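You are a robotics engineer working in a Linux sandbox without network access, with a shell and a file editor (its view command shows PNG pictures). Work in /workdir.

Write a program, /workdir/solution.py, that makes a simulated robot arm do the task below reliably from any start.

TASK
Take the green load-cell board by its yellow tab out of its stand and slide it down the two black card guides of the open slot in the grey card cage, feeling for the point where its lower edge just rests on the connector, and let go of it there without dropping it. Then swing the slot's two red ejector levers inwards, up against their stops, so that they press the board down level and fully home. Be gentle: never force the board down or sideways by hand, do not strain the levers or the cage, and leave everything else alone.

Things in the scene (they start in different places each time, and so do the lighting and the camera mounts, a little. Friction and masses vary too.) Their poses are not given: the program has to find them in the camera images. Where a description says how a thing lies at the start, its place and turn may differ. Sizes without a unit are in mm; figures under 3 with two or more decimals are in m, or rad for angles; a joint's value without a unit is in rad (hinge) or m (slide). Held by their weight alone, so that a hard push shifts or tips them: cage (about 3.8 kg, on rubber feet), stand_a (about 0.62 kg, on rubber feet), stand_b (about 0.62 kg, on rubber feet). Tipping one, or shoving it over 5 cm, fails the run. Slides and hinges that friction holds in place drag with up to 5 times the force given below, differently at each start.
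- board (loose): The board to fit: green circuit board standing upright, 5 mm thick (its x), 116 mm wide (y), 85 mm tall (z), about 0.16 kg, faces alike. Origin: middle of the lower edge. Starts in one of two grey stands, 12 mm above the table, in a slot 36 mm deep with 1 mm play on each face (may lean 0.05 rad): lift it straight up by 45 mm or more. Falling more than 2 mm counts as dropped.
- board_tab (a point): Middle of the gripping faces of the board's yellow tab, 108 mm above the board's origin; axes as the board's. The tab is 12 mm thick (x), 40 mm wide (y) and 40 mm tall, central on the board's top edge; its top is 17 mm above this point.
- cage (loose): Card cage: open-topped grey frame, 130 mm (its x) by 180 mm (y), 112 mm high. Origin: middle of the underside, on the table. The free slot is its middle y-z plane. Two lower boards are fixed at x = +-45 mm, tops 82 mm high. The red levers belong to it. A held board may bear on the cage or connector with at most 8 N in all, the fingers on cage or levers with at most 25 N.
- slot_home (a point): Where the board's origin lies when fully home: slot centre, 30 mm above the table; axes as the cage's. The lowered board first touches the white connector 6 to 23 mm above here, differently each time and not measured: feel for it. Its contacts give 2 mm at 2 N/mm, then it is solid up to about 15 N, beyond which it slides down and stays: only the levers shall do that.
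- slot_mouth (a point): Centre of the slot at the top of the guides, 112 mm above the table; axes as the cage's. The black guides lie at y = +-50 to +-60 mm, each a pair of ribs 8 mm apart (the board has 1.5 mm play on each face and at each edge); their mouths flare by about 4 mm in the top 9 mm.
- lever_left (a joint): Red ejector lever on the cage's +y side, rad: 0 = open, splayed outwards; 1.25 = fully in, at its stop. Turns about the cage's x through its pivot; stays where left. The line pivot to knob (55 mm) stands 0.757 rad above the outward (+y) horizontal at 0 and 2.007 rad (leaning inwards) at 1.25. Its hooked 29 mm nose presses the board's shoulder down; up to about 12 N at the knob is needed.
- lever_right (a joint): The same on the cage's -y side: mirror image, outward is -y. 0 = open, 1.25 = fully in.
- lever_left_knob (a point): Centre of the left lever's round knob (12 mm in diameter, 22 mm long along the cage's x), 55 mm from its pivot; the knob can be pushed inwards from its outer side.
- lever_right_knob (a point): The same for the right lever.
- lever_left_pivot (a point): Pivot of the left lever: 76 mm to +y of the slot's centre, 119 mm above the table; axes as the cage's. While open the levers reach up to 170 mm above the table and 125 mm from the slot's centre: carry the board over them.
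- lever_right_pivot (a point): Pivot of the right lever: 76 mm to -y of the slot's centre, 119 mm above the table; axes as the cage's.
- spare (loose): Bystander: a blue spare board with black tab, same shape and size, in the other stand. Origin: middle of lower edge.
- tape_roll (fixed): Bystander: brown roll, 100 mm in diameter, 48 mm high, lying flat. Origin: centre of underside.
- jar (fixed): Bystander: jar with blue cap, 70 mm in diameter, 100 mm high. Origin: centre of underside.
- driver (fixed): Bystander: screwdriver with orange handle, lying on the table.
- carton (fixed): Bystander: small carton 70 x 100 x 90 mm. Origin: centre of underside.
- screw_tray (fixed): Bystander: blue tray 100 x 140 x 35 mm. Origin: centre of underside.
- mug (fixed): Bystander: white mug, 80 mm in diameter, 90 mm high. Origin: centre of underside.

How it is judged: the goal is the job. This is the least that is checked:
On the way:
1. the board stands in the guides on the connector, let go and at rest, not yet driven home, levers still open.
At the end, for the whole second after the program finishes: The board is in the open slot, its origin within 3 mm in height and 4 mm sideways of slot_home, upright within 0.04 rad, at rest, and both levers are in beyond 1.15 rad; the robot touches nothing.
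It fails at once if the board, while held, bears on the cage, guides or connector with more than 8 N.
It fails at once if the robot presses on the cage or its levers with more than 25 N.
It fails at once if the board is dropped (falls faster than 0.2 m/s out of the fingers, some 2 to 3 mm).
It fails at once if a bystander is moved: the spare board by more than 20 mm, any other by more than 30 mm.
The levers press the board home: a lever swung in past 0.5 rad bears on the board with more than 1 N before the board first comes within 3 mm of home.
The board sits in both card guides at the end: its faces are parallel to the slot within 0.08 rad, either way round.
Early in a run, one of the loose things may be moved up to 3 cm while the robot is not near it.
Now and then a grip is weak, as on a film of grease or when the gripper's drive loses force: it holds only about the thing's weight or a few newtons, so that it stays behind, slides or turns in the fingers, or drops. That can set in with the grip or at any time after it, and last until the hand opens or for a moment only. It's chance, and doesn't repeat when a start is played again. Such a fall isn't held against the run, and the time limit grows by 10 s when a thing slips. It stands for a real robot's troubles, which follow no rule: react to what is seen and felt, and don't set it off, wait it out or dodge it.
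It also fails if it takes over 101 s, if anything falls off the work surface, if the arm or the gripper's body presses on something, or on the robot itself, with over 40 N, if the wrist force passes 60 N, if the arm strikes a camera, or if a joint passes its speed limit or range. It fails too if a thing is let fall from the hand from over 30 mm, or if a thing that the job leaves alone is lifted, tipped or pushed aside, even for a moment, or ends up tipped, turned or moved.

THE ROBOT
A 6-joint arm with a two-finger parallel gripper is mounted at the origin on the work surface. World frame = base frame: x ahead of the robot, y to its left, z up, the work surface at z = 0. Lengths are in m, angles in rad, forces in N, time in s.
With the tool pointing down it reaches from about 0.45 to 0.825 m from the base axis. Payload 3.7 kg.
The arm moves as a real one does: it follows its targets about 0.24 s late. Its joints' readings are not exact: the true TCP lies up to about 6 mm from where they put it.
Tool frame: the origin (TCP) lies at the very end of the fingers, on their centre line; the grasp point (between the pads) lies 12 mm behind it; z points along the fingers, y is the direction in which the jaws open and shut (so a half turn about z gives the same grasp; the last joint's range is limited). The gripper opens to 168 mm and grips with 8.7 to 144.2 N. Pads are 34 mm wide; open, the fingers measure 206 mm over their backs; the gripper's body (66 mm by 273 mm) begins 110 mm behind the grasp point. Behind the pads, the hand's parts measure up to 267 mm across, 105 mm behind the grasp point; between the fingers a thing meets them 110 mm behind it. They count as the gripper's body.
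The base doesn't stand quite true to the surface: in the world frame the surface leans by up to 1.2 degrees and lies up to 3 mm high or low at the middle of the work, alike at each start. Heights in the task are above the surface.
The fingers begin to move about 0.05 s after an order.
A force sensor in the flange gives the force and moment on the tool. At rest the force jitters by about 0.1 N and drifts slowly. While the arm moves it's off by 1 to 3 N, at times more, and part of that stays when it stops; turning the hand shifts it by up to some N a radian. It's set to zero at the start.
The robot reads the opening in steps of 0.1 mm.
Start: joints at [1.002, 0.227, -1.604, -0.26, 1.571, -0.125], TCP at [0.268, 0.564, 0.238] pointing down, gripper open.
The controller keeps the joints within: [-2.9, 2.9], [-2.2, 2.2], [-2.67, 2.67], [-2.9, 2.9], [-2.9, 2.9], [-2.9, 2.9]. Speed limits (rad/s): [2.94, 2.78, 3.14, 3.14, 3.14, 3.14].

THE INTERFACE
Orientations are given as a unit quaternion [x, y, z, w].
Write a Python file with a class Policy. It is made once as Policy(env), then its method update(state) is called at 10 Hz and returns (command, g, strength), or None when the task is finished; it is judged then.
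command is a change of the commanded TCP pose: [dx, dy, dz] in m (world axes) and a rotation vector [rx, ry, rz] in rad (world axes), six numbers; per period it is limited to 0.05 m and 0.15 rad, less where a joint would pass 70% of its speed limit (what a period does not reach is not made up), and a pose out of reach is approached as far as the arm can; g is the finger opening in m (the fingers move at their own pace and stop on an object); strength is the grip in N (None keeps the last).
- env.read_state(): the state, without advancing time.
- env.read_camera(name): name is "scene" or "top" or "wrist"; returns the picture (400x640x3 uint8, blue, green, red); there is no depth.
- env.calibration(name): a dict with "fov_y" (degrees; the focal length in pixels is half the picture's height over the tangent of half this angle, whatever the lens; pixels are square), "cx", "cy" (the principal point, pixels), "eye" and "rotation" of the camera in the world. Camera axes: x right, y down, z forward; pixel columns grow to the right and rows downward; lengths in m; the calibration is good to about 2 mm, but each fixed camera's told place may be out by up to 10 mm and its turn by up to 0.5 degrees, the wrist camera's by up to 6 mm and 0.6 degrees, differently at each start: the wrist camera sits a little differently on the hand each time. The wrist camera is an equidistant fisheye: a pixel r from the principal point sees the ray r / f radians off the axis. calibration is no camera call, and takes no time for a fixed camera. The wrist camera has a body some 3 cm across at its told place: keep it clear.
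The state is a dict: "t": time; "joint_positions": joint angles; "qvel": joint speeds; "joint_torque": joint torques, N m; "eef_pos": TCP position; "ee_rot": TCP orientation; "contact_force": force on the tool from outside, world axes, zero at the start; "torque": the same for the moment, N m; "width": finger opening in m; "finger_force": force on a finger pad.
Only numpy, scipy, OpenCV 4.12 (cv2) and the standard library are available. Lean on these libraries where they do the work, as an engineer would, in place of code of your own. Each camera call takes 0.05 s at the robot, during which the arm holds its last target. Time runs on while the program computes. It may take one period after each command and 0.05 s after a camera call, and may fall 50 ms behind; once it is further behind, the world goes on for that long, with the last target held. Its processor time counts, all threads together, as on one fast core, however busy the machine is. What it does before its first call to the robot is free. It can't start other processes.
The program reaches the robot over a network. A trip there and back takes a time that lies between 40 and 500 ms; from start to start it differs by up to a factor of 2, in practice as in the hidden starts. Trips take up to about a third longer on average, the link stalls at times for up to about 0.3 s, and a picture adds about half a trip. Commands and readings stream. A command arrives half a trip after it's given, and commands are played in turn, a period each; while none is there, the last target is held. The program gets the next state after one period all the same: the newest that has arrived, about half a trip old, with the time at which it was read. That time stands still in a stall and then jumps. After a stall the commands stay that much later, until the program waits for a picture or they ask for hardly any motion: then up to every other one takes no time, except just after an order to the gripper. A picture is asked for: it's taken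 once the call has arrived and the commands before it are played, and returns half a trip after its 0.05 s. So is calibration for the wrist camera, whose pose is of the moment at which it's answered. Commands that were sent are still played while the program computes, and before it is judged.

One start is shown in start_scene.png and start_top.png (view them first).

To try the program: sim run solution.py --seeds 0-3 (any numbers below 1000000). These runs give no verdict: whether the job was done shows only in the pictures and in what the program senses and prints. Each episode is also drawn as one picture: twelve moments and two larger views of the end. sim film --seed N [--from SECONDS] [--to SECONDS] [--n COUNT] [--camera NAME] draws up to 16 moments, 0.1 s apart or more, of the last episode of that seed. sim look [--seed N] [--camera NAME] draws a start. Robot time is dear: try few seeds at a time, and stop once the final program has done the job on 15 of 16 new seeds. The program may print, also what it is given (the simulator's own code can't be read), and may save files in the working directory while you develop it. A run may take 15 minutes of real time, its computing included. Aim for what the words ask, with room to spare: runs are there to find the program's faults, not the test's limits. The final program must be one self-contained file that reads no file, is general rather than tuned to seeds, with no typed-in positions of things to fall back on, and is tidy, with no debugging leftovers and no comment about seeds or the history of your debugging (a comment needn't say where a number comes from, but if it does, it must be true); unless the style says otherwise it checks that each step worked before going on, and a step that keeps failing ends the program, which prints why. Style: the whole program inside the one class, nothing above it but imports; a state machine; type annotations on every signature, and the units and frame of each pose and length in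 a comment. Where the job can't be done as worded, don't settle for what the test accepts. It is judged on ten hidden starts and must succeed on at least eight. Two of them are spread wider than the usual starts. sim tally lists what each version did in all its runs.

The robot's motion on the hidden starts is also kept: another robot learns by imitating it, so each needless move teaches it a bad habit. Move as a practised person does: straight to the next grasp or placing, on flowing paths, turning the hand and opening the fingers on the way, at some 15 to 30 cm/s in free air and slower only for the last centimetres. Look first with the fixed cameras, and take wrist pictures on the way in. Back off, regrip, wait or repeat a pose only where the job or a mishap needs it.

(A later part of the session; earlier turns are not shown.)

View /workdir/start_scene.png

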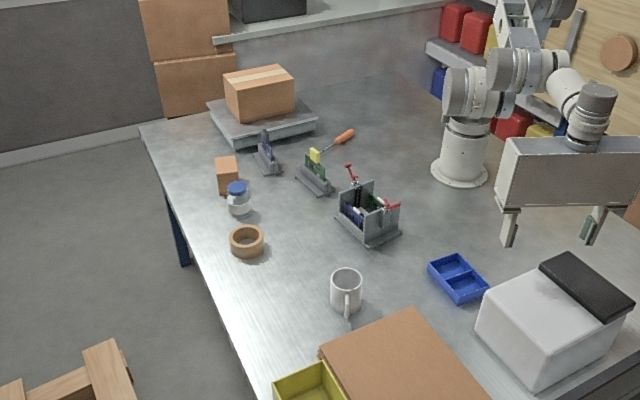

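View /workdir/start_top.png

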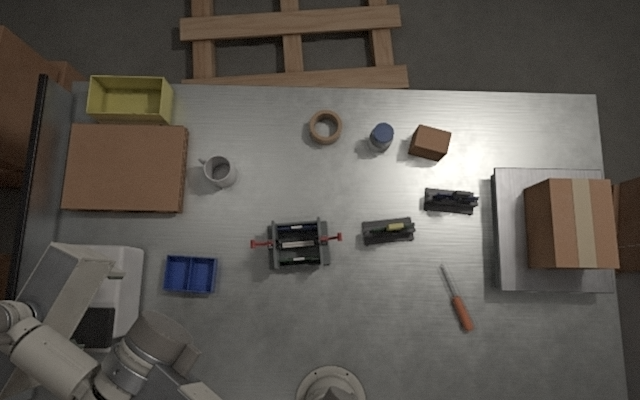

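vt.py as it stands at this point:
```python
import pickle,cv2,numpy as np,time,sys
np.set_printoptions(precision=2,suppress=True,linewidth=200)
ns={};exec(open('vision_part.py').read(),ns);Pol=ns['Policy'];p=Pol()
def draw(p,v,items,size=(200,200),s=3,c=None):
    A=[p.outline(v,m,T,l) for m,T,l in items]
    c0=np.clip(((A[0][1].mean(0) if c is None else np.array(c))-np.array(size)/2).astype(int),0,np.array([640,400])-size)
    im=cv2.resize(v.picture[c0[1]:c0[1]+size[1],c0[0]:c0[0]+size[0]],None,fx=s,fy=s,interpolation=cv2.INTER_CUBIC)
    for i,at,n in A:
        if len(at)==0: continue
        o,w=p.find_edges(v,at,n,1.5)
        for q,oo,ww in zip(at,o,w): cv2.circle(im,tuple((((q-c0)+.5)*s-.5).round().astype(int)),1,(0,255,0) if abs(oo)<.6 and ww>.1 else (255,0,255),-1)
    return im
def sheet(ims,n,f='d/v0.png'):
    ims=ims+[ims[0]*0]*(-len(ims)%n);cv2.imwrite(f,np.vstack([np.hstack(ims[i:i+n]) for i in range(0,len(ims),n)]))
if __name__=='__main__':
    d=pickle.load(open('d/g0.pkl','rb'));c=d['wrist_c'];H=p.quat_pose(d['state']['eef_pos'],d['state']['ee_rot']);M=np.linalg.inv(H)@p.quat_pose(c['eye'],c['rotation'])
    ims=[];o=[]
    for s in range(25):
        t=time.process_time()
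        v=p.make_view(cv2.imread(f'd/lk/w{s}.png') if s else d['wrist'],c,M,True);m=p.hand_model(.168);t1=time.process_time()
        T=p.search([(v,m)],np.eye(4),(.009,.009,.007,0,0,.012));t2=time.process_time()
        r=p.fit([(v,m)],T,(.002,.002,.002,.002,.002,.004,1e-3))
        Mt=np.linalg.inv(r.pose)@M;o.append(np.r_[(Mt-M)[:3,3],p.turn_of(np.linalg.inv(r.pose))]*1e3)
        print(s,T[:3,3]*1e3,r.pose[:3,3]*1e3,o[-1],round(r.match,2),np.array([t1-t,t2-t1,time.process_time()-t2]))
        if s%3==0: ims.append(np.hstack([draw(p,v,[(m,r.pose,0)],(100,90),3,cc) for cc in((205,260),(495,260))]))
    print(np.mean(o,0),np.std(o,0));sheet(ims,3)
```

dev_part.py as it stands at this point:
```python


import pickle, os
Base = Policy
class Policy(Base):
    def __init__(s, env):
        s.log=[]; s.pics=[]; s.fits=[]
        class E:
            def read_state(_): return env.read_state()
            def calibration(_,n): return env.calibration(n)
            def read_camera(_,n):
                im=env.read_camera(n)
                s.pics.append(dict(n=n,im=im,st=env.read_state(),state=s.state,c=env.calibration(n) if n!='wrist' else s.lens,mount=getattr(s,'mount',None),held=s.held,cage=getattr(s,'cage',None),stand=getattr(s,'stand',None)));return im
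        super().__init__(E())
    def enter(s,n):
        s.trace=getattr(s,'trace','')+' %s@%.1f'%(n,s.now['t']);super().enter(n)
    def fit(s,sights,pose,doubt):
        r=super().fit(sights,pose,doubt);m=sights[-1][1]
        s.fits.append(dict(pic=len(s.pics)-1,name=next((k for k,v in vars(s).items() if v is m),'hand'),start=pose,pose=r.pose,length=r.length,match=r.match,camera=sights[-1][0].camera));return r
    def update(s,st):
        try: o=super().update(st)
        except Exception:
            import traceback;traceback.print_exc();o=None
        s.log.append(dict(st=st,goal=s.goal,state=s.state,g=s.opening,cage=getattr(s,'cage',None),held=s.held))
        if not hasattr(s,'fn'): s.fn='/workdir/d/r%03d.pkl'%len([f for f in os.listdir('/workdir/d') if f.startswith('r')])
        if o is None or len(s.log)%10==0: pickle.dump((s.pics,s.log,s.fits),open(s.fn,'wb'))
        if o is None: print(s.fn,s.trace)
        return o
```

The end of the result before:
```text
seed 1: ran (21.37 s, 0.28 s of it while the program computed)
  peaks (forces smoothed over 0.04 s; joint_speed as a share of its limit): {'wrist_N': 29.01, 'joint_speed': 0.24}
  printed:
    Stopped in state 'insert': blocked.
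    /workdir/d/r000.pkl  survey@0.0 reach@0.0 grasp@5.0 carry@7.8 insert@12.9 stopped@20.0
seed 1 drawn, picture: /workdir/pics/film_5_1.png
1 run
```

```bash
cd /workdir; cat > an.py <<'E'
import pickle,cv2,numpy as np,sys,time
np.set_printoptions(precision=2,suppress=True,linewidth=200)
ns={};exec(open('solution.py').read(),ns);Pol=ns['Policy']
class Env:
    def read_state(s): return dict(eef_pos=np.zeros(3),ee_rot=np.array([1.,0,0,0]),width=.168,t=0,contact_force=np.zeros(3),torque=np.zeros(3))
p=Pol(Env())
exec('def draw'+open('vt.py').read().split('def draw')[1].split('if __name__')[0])
def load(k): return pickle.load(open('d/r%03d.pkl'%int(k),'rb'))
def H(st): return p.quat_pose(st['eef_pos'],st['ee_rot'])
def trace(k,t0,t1):
    P,L,F=load(k)
    for l in L:
        st=l['st']
        if t0<=st['t']<=t1:
            C=np.linalg.inv(l['cage']);h=C@H(st);g=C@l['goal']
            print('%.2f'%st['t'],l['state'][:6],'tcp',h[:3,3]*1e3,'lead',(g-h)[:3,3]*1e3,'bz %.1f'%((h@l['held'])[2,3]*1e3),'F',C[:3,:3]@st['contact_force'],'T',C[:3,:3]@st['torque']*100,'w %.1f %.1f'%(st['width']*1e3,st['finger_force']))
def fits(k):
    P,L,F=load(k);ims=[]
    for f in F:
        d=np.linalg.inv(f['start'])@f['pose'];print(f['pic'],f['name'],f['pose'][:3,3]*1e3,f['pose'][:3,2]*1e3,'d',d[:3,3]*1e3,p.turn_of(d)*1e3,'len %.1f match %.2f'%(f['length']*1e3,f['match']))
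    for i,q in enumerate(P):
        if q['n']!='wrist' or i<2: continue
        fs=[f for f in F if f['pic']==i and f['name']!='hand' and hasattr(p,f['name'])]
        v=p.make_view(q['im'],q['c'],fs[-1]['camera'] if fs else np.eye(4),True);v.blockers=[(p.hand_model(q['st']['width']),H(q['st']))]
        ims.append(draw(p,v,[(getattr(p,f['name']),f['pose'],f['length']) for f in fs],(150,240),3,(348,185)))
    return ims
if __name__=='__main__':
    if len(sys.argv)>2: trace(sys.argv[1],float(sys.argv[2]),float(sys.argv[3]))
    else: sheet(fits(sys.argv[1]),4)
E
python3 an.py 0; python3 an.py 0 6 22
```

View /workdir/d/v0.png

```text
1 cage_shape [ 416.2  -148.75    3.34] [ 10.    -0.   999.95] d [-1.7  -1.77 -0.  ] [ 0.    0.   44.38] len -0.9 match 0.16
1 stand_shape [ 627.26 -165.25    1.23] [ 10.    -0.   999.95] d [0.92 0.75 0.01] [  0.    -0.   -15.28] len 0.7 match 0.65
2 hand [-1.91 -4.49  0.02] [  -2.75   -0.68 1000.  ] d [ 0.24 -0.35 -0.12] [ 0.7  -2.74  1.91] len 0.0 match 0.69
2 stand_shape [ 633.45 -186.39    1.58] [  9.32  -2.23 999.95] d [ 0.26 -0.64 -3.02] [ 2.31 -0.28  1.4 ] len -0.1 match 0.62
5 board_shape [ 418.48 -148.    193.69] [ 10.72  -2.41 999.94] d [-0.23  0.09  0.  ] [-0.06  1.92 -0.81] len 0.0 match 0.42
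5 cage_shape [ 464.54 -171.06    4.89] [  9.93   0.16 999.95] d [ 0.29 -0.6   0.19] [-0.08 -0.16  0.81] len 0.3 match 0.05
6 board_shape [ 466.13 -170.73  125.91] [ 10.13  -1.05 999.95] d [-0.13  0.09  0.1 ] [ 0.06  1.93 -0.24] len 0.0 match 0.67
6 cage_shape [ 434.8  -217.3     3.06] [ 10.01   0.06 999.95] d [-1.61 -0.08  0.03] [ 0.    0.13 -2.72] len 0.0 match 0.10
6.05 grasp tcp [177.6  130.22 120.85] lead [  0.68  -0.52 -17.44] bz 29.9 F [0.9  1.06 0.85] T [-1.   -1.89 -1.21] w 32.0 0.0
6.15 grasp tcp [177.78 130.29 113.6 ] lead [  0.5   -0.59 -10.18] bz 22.6 F [-0.26  1.45 -0.23] T [ 0.76 -2.2   0.37] w 32.0 0.0
6.24 grasp tcp [177.82 130.23 108.74] lead [ 0.46 -0.53 -5.33] bz 17.7 F [-0.72  1.32  0.34] T [-0.13 -0.43 -0.64] w 32.0 0.0
6.35 grasp tcp [177.96 130.2  105.84] lead [ 0.33 -0.5  -2.42] bz 14.8 F [-0.47  0.64 -0.56] T [-0.23 -1.05  0.79] w 32.0 0.0
6.45 grasp tcp [178.25 130.26 105.18] lead [ 0.04 -0.56 -1.76] bz 14.2 F [-0.34  1.01  0.2 ] T [-0.93 -0.27 -1.2 ] w 32.0 0.0
6.72 grasp tcp [178.34 130.23 104.49] lead [-0.05 -0.53 -1.07] bz 13.5 F [-0.19  0.87  0.5 ] T [-0.7   0.15  0.03] w 32.0 0.0
6.82 grasp tcp [178.28 130.19 104.24] lead [ 0.01 -0.49 -0.83] bz 13.2 F [-0.17  1.38  0.17] T [ 0.43 -1.   -0.23] w 26.8 0.0
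6.92 grasp tcp [178.25 130.16 104.11] lead [ 0.03 -0.46 -0.7 ] bz 13.1 F [ 0.44  1.57 -0.33] T [ 18.22 -31.87  -3.43] w 12.6 0.9
7.03 grasp tcp [178.25 130.16 104.1 ] lead [ 0.03 -0.46 -0.69] bz 13.1 F [-0.72  1.19  1.45] T [-6.73 13.59 -1.09] w 11.9 15.0
7.12 grasp tcp [178.26 130.17 104.13] lead [ 0.03 -0.47 -0.72] bz 13.1 F [-0.51  1.34  1.59] T [-7.35 12.22  0.25] w 11.9 15.0
7.22 grasp tcp [178.27 130.16 104.1 ] lead [ 0.02 -0.46 -0.69] bz 13.1 F [-0.43  1.27  1.77] T [-6.8  14.91 -0.46] w 11.9 15.0
7.33 grasp tcp [178.28 130.19 104.11] lead [ 0.01 -0.49 -0.7 ] bz 13.1 F [-0.7   1.28  2.86] T [-8.42 22.93 -0.74] w 11.9 15.0
7.42 grasp tcp [178.29 130.17 104.11] lead [-0.01 -0.47 -0.7 ] bz 13.1 F [-0.92  1.02  2.99] T [-9.06 23.71 -0.33] w 11.9 15.0
7.53 grasp tcp [178.3  130.18 104.12] lead [-0.02 -0.48 -0.71] bz 13.1 F [-1.01  1.22  3.29] T [-8.66 26.08  0.69] w 11.9 15.0
7.62 carry tcp [178.27 130.2  104.1 ] lead [ 0.02 -0.5   2.61] bz 13.1 F [-0.94  1.46  3.68] T [-8.96 26.43  0.23] w 11.9 15.0
7.89 carry tcp [178.28 130.19 104.09] lead [ 0.02 -0.52 11.77] bz 13.1 F [-0.8   1.13  4.53] T [-9.63 27.52 -0.01] w 11.9 15.0
7.99 carry tcp [178.28 130.2  104.09] lead [ 0.03 -0.55 25.64] bz 13.1 F [-0.86  1.35  4.73] T [-9.85 27.71  0.11] w 11.9 15.0
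8.09 carry tcp [177.47 129.8  104.15] lead [ 0.87 -0.19 43.05] bz 13.1 F [ 2.11  2.42 -2.37] T [ 37.97 -82.25 -15.11] w 11.9 15.0
8.19 carry tcp [176.43 129.47 107.59] lead [ 1.92  0.1  59.55] bz 16.6 F [ 0.44  2.77 -4.43] T [ 34.58 -49.94  -1.96] w 11.9 15.0
8.28 carry tcp [176.88 129.63 116.02] lead [ 1.5  -0.1  72.38] bz 25.0 F [-1.1   0.71 -2.79] T [-1.85 -2.12 -0.77] w 11.9 15.0
8.39 carry tcp [177.65 129.86 130.91] lead [ 0.76 -0.38 78.97] bz 39.9 F [ 0.06  0.96 -2.44] T [-2.15 -4.42  0.  ] w 11.9 15.0
8.48 carry tcp [178.03 129.97 146.21] lead [-0.39 -1.16 84.23] bz 55.2 F [-0.1   2.11 -3.7 ] T [-1.36 -2.23 -1.04] w 11.9 15.0
8.59 carry tcp [178.41 130.01 166.81] lead [-5.57 -5.14 82.13] bz 75.8 F [-1.21  1.51 -3.24] T [-2.03 -2.43  0.17] w 11.9 15.0
8.69 carry tcp [178.75 130.08 187.49] lead [-14.55 -12.17  76.77] bz 96.5 F [-0.05  0.82 -3.44] T [-2.06 -3.23 -0.01] w 11.9 15.0
8.79 carry tcp [178.55 129.91 208.3 ] lead [-26.21 -21.41  66.96] bz 117.3 F [ 1.11  1.89 -2.27] T [ 2.82 -8.1   0.58] w 11.9 15.0
8.89 carry tcp [176.42 128.32 227.82] lead [-38.52 -31.06  53.02] bz 136.8 F [ 0.99  0.56 -2.69] T [  6.23 -12.75  -0.35] w 11.9 15.0
8.99 carry tcp [171.3  124.29 245.29] lead [-49.78 -39.51  35.98] bz 154.3 F [ 1.31  1.35 -1.89] T [  6.07 -13.76   0.05] w 11.9 15.0
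9.09 carry tcp [163.46 117.88 260.96] lead [-59.63 -46.27  20.27] bz 170.0 F [ 1.01  1.17 -1.9 ] T [  5.62 -14.34   0.2 ] w 11.9 15.0
9.19 carry tcp [152.6  109.15 272.71] lead [-67.06 -50.87   8.47] bz 181.7 F [1.44 1.88 0.72] T [ 5.24 -9.94 -1.3 ] w 11.9 15.0
9.29 carry tcp [138.67  98.41 279.1 ] lead [-71.37 -53.1    2.04] bz 188.1 F [ 0.44  2.88 -0.77] T [ 2.27 -7.09 -0.15] w 11.9 15.0
9.39 carry tcp [122.66  86.32 281.88] lead [-72.82 -53.15  -0.77] bz 190.9 F [ 0.21  0.21 -2.66] T [ 0.14 -5.01 -1.43] w 11.9 15.0
9.49 carry tcp [105.35  73.49 283.09] lead [-71.46 -51.17  -2.02] bz 192.1 F [-0.54  0.79 -3.22] T [-2.85 -1.34 -0.28] w 11.9 15.0
9.59 carry tcp [ 87.6   60.45 283.82] lead [-67.42 -47.28  -2.78] bz 192.8 F [-0.49  0.54 -0.68] T [-2.74 -1.29 -0.12] w 11.9 15.0
9.69 carry tcp [ 69.84  47.8  284.28] lead [-60.38 -41.67  -3.26] bz 193.3 F [ 0.86  1.08 -0.84] T [-4.93  1.62  0.88] w 11.9 15.0
9.79 carry tcp [ 52.81  35.89 284.51] lead [-50.33 -34.28  -3.5 ] bz 193.5 F [ 0.83 -1.38  0.13] T [-7.46  4.83 -0.3 ] w 11.9 15.0
9.89 carry tcp [ 37.27  25.23 284.68] lead [-37.27 -25.23  -3.68] bz 193.7 F [ 0.12 -0.94 -1.61] T [-8.84  8.55 -0.07] w 11.9 15.0
9.99 carry tcp [ 23.91  16.26 284.74] lead [-23.91 -16.26  -3.74] bz 193.7 F [-0.92 -0.69 -2.71] T [-10.17   9.54  -1.01] w 11.9 15.0
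10.09 carry tcp [ 13.52   9.36 284.81] lead [-13.52  -9.36  -3.81] bz 193.8 F [-0.27 -0.33 -1.9 ] T [-11.94  12.95  -0.97] w 11.9 15.0
10.19 carry tcp [  6.75   4.85 284.72] lead [-6.75 -4.85 -3.72] bz 193.7 F [-1.29 -0.25 -0.44] T [-10.64  11.94  -1.17] w 11.9 15.0
10.29 carry tcp [  3.11   2.51 283.56] lead [-3.11 -2.51 -2.56] bz 192.6 F [ 0.61 -0.6  -1.23] T [-6.52  6.79 -0.58] w 11.9 15.0
10.38 carry tcp [  1.42   1.52 282.06] lead [-1.42 -1.52 -1.06] bz 191.1 F [ 0.12 -0.64 -1.48] T [-3.34  1.81 -1.06] w 11.9 15.0
10.48 carry tcp [  0.54   1.04 281.11] lead [-0.54 -1.04 -0.11] bz 190.1 F [ 0.13 -0.26 -1.23] T [-1.46 -1.31 -0.6 ] w 11.9 15.0
10.58 carry tcp [-50.6  -14.92 278.94] lead [ 1.55 -0.21 -0.25] bz 187.9 F [-0.1  -0.21 -1.47] T [-2.35 -1.26  0.05] w 11.9 15.0
10.93 carry tcp [-50.87 -15.2  279.43] lead [ 6.58  1.57 -1.48] bz 188.4 F [ 0.08 -0.48 -1.57] T [-2.   -2.53 -0.03] w 11.9 15.0
11.03 carry tcp [-50.86 -15.21 279.5 ] lead [13.46  3.74 -2.63] bz 188.5 F [-0.   -0.11 -1.52] T [-1.94  0.3  -0.17] w 11.9 15.0
11.13 carry tcp [-50.72 -15.18 279.1 ] lead [21.46  6.24 -3.51] bz 188.1 F [-0.95 -0.54 -1.92] T [-4.73 10.05 -0.34] w 11.9 15.0
11.23 carry tcp [-47.91 -14.57 279.02] lead [27.2   8.24 -5.35] bz 188.0 F [-1.47 -1.03 -1.25] T [-4.04  8.12 -0.46] w 11.9 15.0
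11.33 carry tcp [-42.71 -13.22 278.5 ] lead [30.07  9.34 -9.75] bz 187.5 F [-2.06 -0.34 -1.18] T [-4.25  5.19  0.32] w 11.9 15.0
11.43 carry tcp [-36.77 -11.28 277.3 ] lead [ 30.86   9.41 -15.93] bz 186.3 F [-0.89 -1.01 -2.45] T [-3.55  3.58  0.69] w 11.9 15.0
11.53 carry tcp [-28.59  -8.51 275.36] lead [ 27.2    7.98 -22.86] bz 184.4 F [-0.14 -1.7  -1.3 ] T [-2.45  0.5  -0.01] w 11.9 15.0
11.63 carry tcp [-20.6   -5.94 272.34] lead [ 20.65   5.84 -29.24] bz 181.3 F [-1.1  -1.71 -1.01] T [-1.18 -2.3  -0.34] w 11.9 15.0
11.73 carry tcp [-13.21  -3.69 267.14] lead [ 13.26   3.59 -33.39] bz 176.1 F [ 0.32 -0.87 -1.08] T [-0.45 -5.28  0.98] w 11.9 15.0
11.83 carry tcp [ -6.63  -1.71 260.9 ] lead [  6.68   1.61 -35.86] bz 169.9 F [ 0.38 -0.82  0.8 ] T [  1.05 -11.21  -0.46] w 11.9 15.0
11.93 carry tcp [ -2.85  -0.57 252.37] lead [  2.91   0.48 -34.59] bz 161.4 F [ 0.73 -0.53 -0.31] T [ 0.38 -6.56  0.04] w 11.9 15.0
12.03 carry tcp [ -1.24  -0.05 244.03] lead [  1.29  -0.05 -31.2 ] bz 153.0 F [ 1.13 -0.27 -1.29] T [ 0.38 -2.72 -1.28] w 11.9 15.0
12.13 carry tcp [ -0.27   0.23 234.64] lead [  0.33  -0.33 -23.64] bz 143.6 F [-0.2  -0.33 -1.94] T [-0.35 -3.15 -0.32] w 11.9 15.0
12.23 carry tcp [ -0.07   0.3  226.53] lead [  0.13  -0.4  -15.53] bz 135.5 F [-1.39 -0.23 -1.16] T [-1.45 -1.31  1.06] w 11.9 15.0
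12.33 carry tcp [  0.72   0.57 220.91] lead [-0.66 -0.67 -9.91] bz 129.9 F [-0.18  0.68  6.55] T [17.42 30.3  -4.77] w 11.9 15.0
12.43 carry tcp [  0.15   0.24 215.71] lead [-0.09 -0.33 -4.71] bz 124.7 F [ 2.68 -1.28 -0.78] T [  -5.08 -100.32   14.17] w 11.9 15.0
12.53 carry tcp [  0.07   0.23 213.28] lead [-0.01 -0.33 -2.28] bz 122.3 F [ 2.22 -0.65 -0.4 ] T [  -1.44 -103.17   14.22] w 11.9 15.0
12.62 carry tcp [  0.22   0.28 212.64] lead [-0.16 -0.37 -1.64] bz 121.6 F [ 2.05 -0.21 -0.13] T [  2.16 -99.37  14.93] w 11.9 15.0
12.72 insert tcp [-16.32  52.73 214.47] lead [ 1.28 -4.24 -1.66] bz 123.6 F [ 2.05 -0.23 -0.02] T [ 15.38 -99.09  13.89] w 11.9 15.0
13.00 insert tcp [-16.48  52.69 213.89] lead [  4.87 -13.87  -1.86] bz 123.0 F [ 2.67 -0.36 -0.03] T [   8.61 -107.02   15.64] w 11.9 15.0
13.10 insert tcp [-16.51  52.65 213.8 ] lead [  9.05 -26.46  -2.78] bz 122.9 F [2.37 0.02 0.11] T [  13.92 -106.91   16.03] w 11.9 15.0
13.20 insert tcp [-16.29  51.46 213.12] lead [ 12.62 -37.93  -3.12] bz 122.2 F [ 1.38  1.08 -0.05] T [ 41.69 -81.63  13.54] w 11.9 15.0
13.29 insert tcp [-14.89  46.88 212.14] lead [ 13.9  -43.14  -2.93] bz 121.2 F [ 1.15  2.53 -1.48] T [ 41.48 -78.56  10.9 ] w 11.9 15.0
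13.40 insert tcp [-11.38  37.14 211.57] lead [ 11.39 -37.32  -2.67] bz 120.7 F [ 2.07  0.53 -1.81] T [ 31.96 -79.9    7.49] w 11.9 15.0
13.49 insert tcp [ -8.02  26.67 210.97] lead [  8.03 -26.85  -2.07] bz 120.1 F [-0.94 -1.95 -1.62] T [-0.9   0.39  1.58] w 11.9 15.0
13.60 insert tcp [ -4.21  14.49 210.33] lead [  4.22 -14.67  -1.43] bz 119.4 F [ 0.38 -2.2  -2.04] T [-13.04  -4.72   0.29] w 11.9 15.0
13.70 insert tcp [ -1.81   6.61 209.98] lead [ 1.82 -6.79 -1.08] bz 119.1 F [-0.15 -1.95 -2.88] T [-15.43  -3.98   0.54] w 11.9 15.0
13.80 insert tcp [ -0.72   2.79 209.73] lead [ 0.73 -2.97 -0.84] bz 118.8 F [ 0.35 -1.22 -2.21] T [-11.84  -0.74   0.31] w 11.9 15.0
13.90 insert tcp [ -0.47   1.58 209.52] lead [ 0.48 -1.76 -0.62] bz 118.6 F [-0.74 -0.59 -2.01] T [-4.34  0.11  1.09] w 11.9 15.0
14.00 insert tcp [ -0.48   1.22 209.35] lead [ 0.49 -1.4  -0.45] bz 118.5 F [-0.64 -0.48 -1.95] T [-3.32  0.85  1.67] w 11.9 15.0
14.10 insert tcp [ -0.42   1.01 209.34] lead [ 0.43 -1.19 -0.75] bz 118.4 F [-1.08 -0.58 -1.78] T [-1.32  1.27  0.96] w 11.9 15.0
14.37 insert tcp [ -0.2    0.44 209.42] lead [ 0.21 -0.62 -1.12] bz 118.5 F [-0.89 -0.69 -1.88] T [-2.16  1.89  1.43] w 11.9 15.0
14.47 insert tcp [ -0.16   0.35 209.42] lead [ 0.17 -0.53 -1.42] bz 118.5 F [-1.09 -0.62 -2.  ] T [-2.06  1.17  0.25] w 11.9 15.0
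14.57 insert tcp [ -0.12   0.3  209.35] lead [ 0.13 -0.48 -1.66] bz 118.5 F [-1.   -0.92 -1.87] T [-1.97  0.47  1.31] w 11.9 15.0
14.67 insert tcp [ -0.09   0.27 209.25] lead [ 0.1  -0.45 -1.86] bz 118.4 F [-0.78 -0.51 -1.84] T [-1.21  1.02  0.33] w 11.9 15.0
14.77 insert tcp [ -0.08   0.29 209.11] lead [ 0.1  -0.47 -2.01] bz 118.2 F [-0.82 -0.43 -1.79] T [-0.3   1.2   0.93] w 11.9 15.0
14.87 insert tcp [ -0.04   0.25 208.99] lead [ 0.05 -0.43 -2.19] bz 118.1 F [-1.   -0.72 -1.76] T [-0.97  1.75  0.96] w 11.9 15.0
14.97 insert tcp [ -0.01   0.27 208.71] lead [ 0.02 -0.45 -2.21] bz 117.8 F [-0.86 -0.8  -1.55] T [-0.65  0.76  2.2 ] w 11.9 15.0
15.06 insert tcp [ -0.07   0.25 208.22] lead [ 0.08 -0.43 -2.03] bz 117.3 F [-0.71 -0.57 -1.74] T [-2.2   0.84  0.41] w 11.9 15.0
15.17 insert tcp [ -0.13   0.26 207.71] lead [ 0.14 -0.44 -1.81] bz 116.8 F [-0.55 -1.25 -1.55] T [-2.22  0.76  0.31] w 11.9 15.0
15.27 insert tcp [ -0.12   0.27 207.39] lead [ 0.13 -0.45 -1.79] bz 116.5 F [-0.84 -0.98 -1.57] T [-1.32 -0.32  1.16] w 11.9 15.0
15.37 insert tcp [ -0.12   0.24 207.06] lead [ 0.13 -0.42 -1.76] bz 116.2 F [-0.16 -1.11 -1.43] T [-1.21  0.48 -0.02] w 11.9 15.0
15.47 insert tcp [ -0.11   0.25 206.77] lead [ 0.12 -0.43 -1.77] bz 115.9 F [-0.25 -1.09 -1.51] T [-1.3   0.98  0.09] w 11.9 15.0
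15.53 insert tcp [ -0.09   0.26 206.6 ] lead [ 0.1  -0.44 -1.9 ] bz 115.7 F [-0.51 -1.01 -1.67] T [-1.44  0.44  0.36] w 11.9 15.0
15.67 insert tcp [ -0.12   0.24 206.16] lead [ 0.13 -0.42 -1.76] bz 115.3 F [-0.51 -1.32 -1.83] T [-1.44  1.16  0.02] w 11.9 15.0
15.77 insert tcp [ -0.12   0.24 205.83] lead [ 0.14 -0.42 -1.73] bz 114.9 F [-0.67 -0.92 -1.84] T [-0.97  0.7  -0.14] w 11.9 15.0
15.87 insert tcp [ -0.11   0.25 205.58] lead [ 0.12 -0.43 -1.78] bz 114.7 F [-0.5  -1.51 -1.7 ] T [-0.9   0.71  0.55] w 11.9 15.0
15.96 insert tcp [ -0.13   0.24 205.27] lead [ 0.14 -0.42 -1.77] bz 114.4 F [-0.8  -1.5  -1.44] T [-1.4   0.82  0.43] w 11.9 15.0
16.07 insert tcp [ -0.13   0.26 204.96] lead [ 0.14 -0.44 -1.76] bz 114.1 F [-0.81 -1.68 -1.66] T [-1.74  1.    0.78] w 11.9 15.0
16.17 insert tcp [ -0.12   0.24 204.67] lead [ 0.13 -0.42 -1.77] bz 113.8 F [-0.7  -1.33 -1.28] T [-1.75  0.63  0.2 ] w 11.9 15.0
16.26 insert tcp [ -0.12   0.24 204.39] lead [ 0.13 -0.42 -1.79] bz 113.5 F [-0.64 -1.45 -1.26] T [-2.13 -0.23  0.47] w 11.9 15.0
16.37 insert tcp [ -0.12   0.25 204.08] lead [ 0.13 -0.43 -1.78] bz 113.2 F [-0.58 -1.6  -1.37] T [-1.17  0.78  0.69] w 11.9 15.0
16.47 insert tcp [ -0.1    0.24 203.78] lead [ 0.11 -0.42 -1.78] bz 112.9 F [-0.6  -1.41 -1.43] T [-1.13  0.11  0.3 ] w 11.9 15.0
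16.57 insert tcp [ -0.14   0.25 203.44] lead [ 0.15 -0.43 -1.75] bz 112.5 F [-0.78 -1.63 -1.36] T [-1.32  0.38  0.58] w 11.9 15.0
16.67 insert tcp [ -0.12   0.27 203.16] lead [ 0.13 -0.45 -1.77] bz 112.3 F [-0.64 -1.49 -1.27] T [-1.12  0.8  -0.17] w 11.9 15.0
16.77 insert tcp [ -0.12   0.23 202.86] lead [ 0.13 -0.41 -1.77] bz 112.0 F [-0.62 -1.6  -1.11] T [-0.03  0.85  1.08] w 11.9 15.0
16.87 insert tcp [ -0.1    0.25 202.59] lead [ 0.11 -0.43 -1.79] bz 111.7 F [-0.54 -1.29 -1.28] T [-1.19  0.47  0.22] w 11.9 15.0
16.96 insert tcp [ -0.13   0.25 202.3 ] lead [ 0.14 -0.43 -1.8 ] bz 111.4 F [-0.52 -1.4  -1.05] T [-1.17  0.19  0.36] w 11.9 15.0
17.07 insert tcp [ -0.12   0.25 201.96] lead [ 0.13 -0.42 -1.76] bz 111.1 F [-0.73 -1.64 -1.34] T [-0.34 -0.51  0.55] w 11.9 15.0
17.17 insert tcp [ -0.11   0.23 201.67] lead [ 0.12 -0.41 -1.77] bz 110.8 F [-0.65 -1.45 -1.12] T [-0.27 -0.31  0.99] w 11.9 15.0
17.27 insert tcp [ -0.14   0.24 201.34] lead [ 0.15 -0.42 -1.74] bz 110.4 F [-0.67 -1.38 -1.26] T [-0.92  0.63  0.69] w 11.9 15.0
17.36 insert tcp [ -0.12   0.24 201.1 ] lead [ 0.13 -0.42 -1.8 ] bz 110.2 F [-0.42 -1.2  -1.26] T [-0.77  1.31 -0.54] w 11.9 15.0
17.47 insert tcp [ -0.11   0.25 200.78] lead [ 0.12 -0.43 -1.78] bz 109.9 F [-0.59 -1.09 -1.18] T [-0.7  -0.08  0.72] w 11.9 15.0
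17.56 insert tcp [ -0.13   0.24 200.47] lead [ 0.14 -0.42 -1.78] bz 109.6 F [-0.71 -1.23 -1.32] T [-1.34  0.27  0.21] w 11.9 15.0
17.67 insert tcp [ -0.1    0.25 200.19] lead [ 0.11 -0.43 -1.79] bz 109.3 F [-0.76 -1.25 -1.25] T [-1.27  1.36  0.08] w 11.9 15.0
17.76 insert tcp [ -0.13   0.25 199.89] lead [ 0.15 -0.43 -1.79] bz 109.0 F [-0.83 -0.95 -1.27] T [-0.11  0.87  0.84] w 11.9 15.0
17.86 insert tcp [ -0.13   0.25 199.58] lead [ 0.14 -0.43 -1.78] bz 108.7 F [-0.71 -0.6  -1.01] T [-1.15  0.21  1.44] w 11.9 15.0
17.97 insert tcp [ -0.11   0.24 199.28] lead [ 0.12 -0.42 -3.49] bz 108.4 F [-0.81 -0.76 -1.12] T [-0.52  0.83  1.01] w 11.9 15.0
18.07 insert tcp [ -0.13   0.26 198.96] lead [ 0.14 -0.44 -5.16] bz 108.1 F [-0.94 -0.87 -0.98] T [-0.45  1.27  0.76] w 11.9 15.0
18.16 insert tcp [ -0.11   0.24 198.68] lead [ 0.12 -0.42 -6.88] bz 107.8 F [-0.56 -1.23 -1.01] T [-0.29  0.99  0.54] w 11.9 15.0
18.26 insert tcp [  0.     0.29 197.96] lead [ 0.01 -0.47 -8.17] bz 107.1 F [-0.21 -0.8  -0.7 ] T [-1.24  0.12 -0.48] w 11.9 15.0
18.37 insert tcp [ -0.06   0.28 196.26] lead [ 0.07 -0.46 -8.46] bz 105.4 F [-0.16 -1.1  -0.93] T [-0.47  0.29  0.77] w 11.9 15.0
18.46 insert tcp [ -0.14   0.23 194.45] lead [ 0.15 -0.41 -8.65] bz 103.5 F [-0.46 -1.67 -1.  ] T [-1.09 -0.07  0.33] w 11.9 15.0
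18.57 insert tcp [ -0.17   0.23 192.32] lead [ 0.18 -0.41 -8.52] bz 101.4 F [-0.61 -1.75 -0.96] T [-1.91  0.37 -0.37] w 11.9 15.0
18.67 insert tcp [ -0.12   0.23 190.42] lead [ 0.13 -0.4  -8.63] bz 99.5 F [ 0.11 -1.03 -1.26] T [-0.94 -1.03  0.34] w 11.9 15.0
18.77 insert tcp [ -0.12   0.24 188.47] lead [ 0.13 -0.42 -8.67] bz 97.6 F [-0.56 -0.8  -1.19] T [-1.55 -0.1   0.52] w 11.9 15.0
18.87 insert tcp [  0.59   0.4  187.28] lead [-0.58 -0.58 -7.48] bz 96.4 F [-0.7  -1.06  9.47] T [-0.3  22.13 -0.02] w 11.9 15.0
18.96 insert tcp [  1.65   0.69 186.82] lead [-1.64 -0.87 -7.02] bz 95.9 F [-1.44 -0.6  17.21] T [ 4.88 50.4  -1.47] w 11.9 15.0
19.06 insert tcp [  2.77   1.04 186.34] lead [-2.76 -1.22 -6.55] bz 95.5 F [-2.59  0.59 24.85] T [53.17 77.25 -3.34] w 12.1 15.0
19.17 insert tcp [  3.24   1.55 185.66] lead [-3.23 -1.73 -5.87] bz 94.8 F [-2.7   1.55 27.61] T [94.45 82.54 -3.11] w 12.1 15.0
19.27 insert tcp [  3.36   1.74 185.29] lead [-3.35 -1.92 -5.49] bz 94.4 F [-2.6   2.21 27.88] T [103.83  82.81  -1.98] w 12.1 15.0
19.37 insert tcp [  3.46   1.78 185.2 ] lead [-3.45 -1.96 -5.4 ] bz 94.3 F [-2.65  2.32 28.44] T [102.17  85.89  -1.55] w 12.1 15.0
19.47 insert tcp [  3.51   1.78 185.17] lead [-3.5  -1.96 -5.37] bz 94.3 F [-2.79  2.23 28.82] T [98.98 89.71 -1.69] w 12.1 15.0
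19.56 insert tcp [  3.53   1.81 185.17] lead [-3.52 -1.99 -5.37] bz 94.3 F [-2.88  2.29 28.86] T [97.32 91.16 -1.67] w 12.1 15.0
19.67 insert tcp [  3.54   1.8  185.17] lead [-3.52 -1.98 -5.37] bz 94.3 F [-2.96  2.3  28.91] T [97.86 92.26 -2.15] w 12.1 15.0
19.77 insert tcp [  3.55   1.81 185.17] lead [-3.54 -1.99 -5.37] bz 94.3 F [-2.99  2.19 28.71] T [97.86 92.68 -1.21] w 12.1 15.0
19.87 stoppe tcp [  3.55   1.78 185.17] lead [-3.54 -1.96 -5.37] bz 94.3 F [-2.72  2.35 28.56] T [97.98 83.86 -2.69] w 12.1 15.0
```

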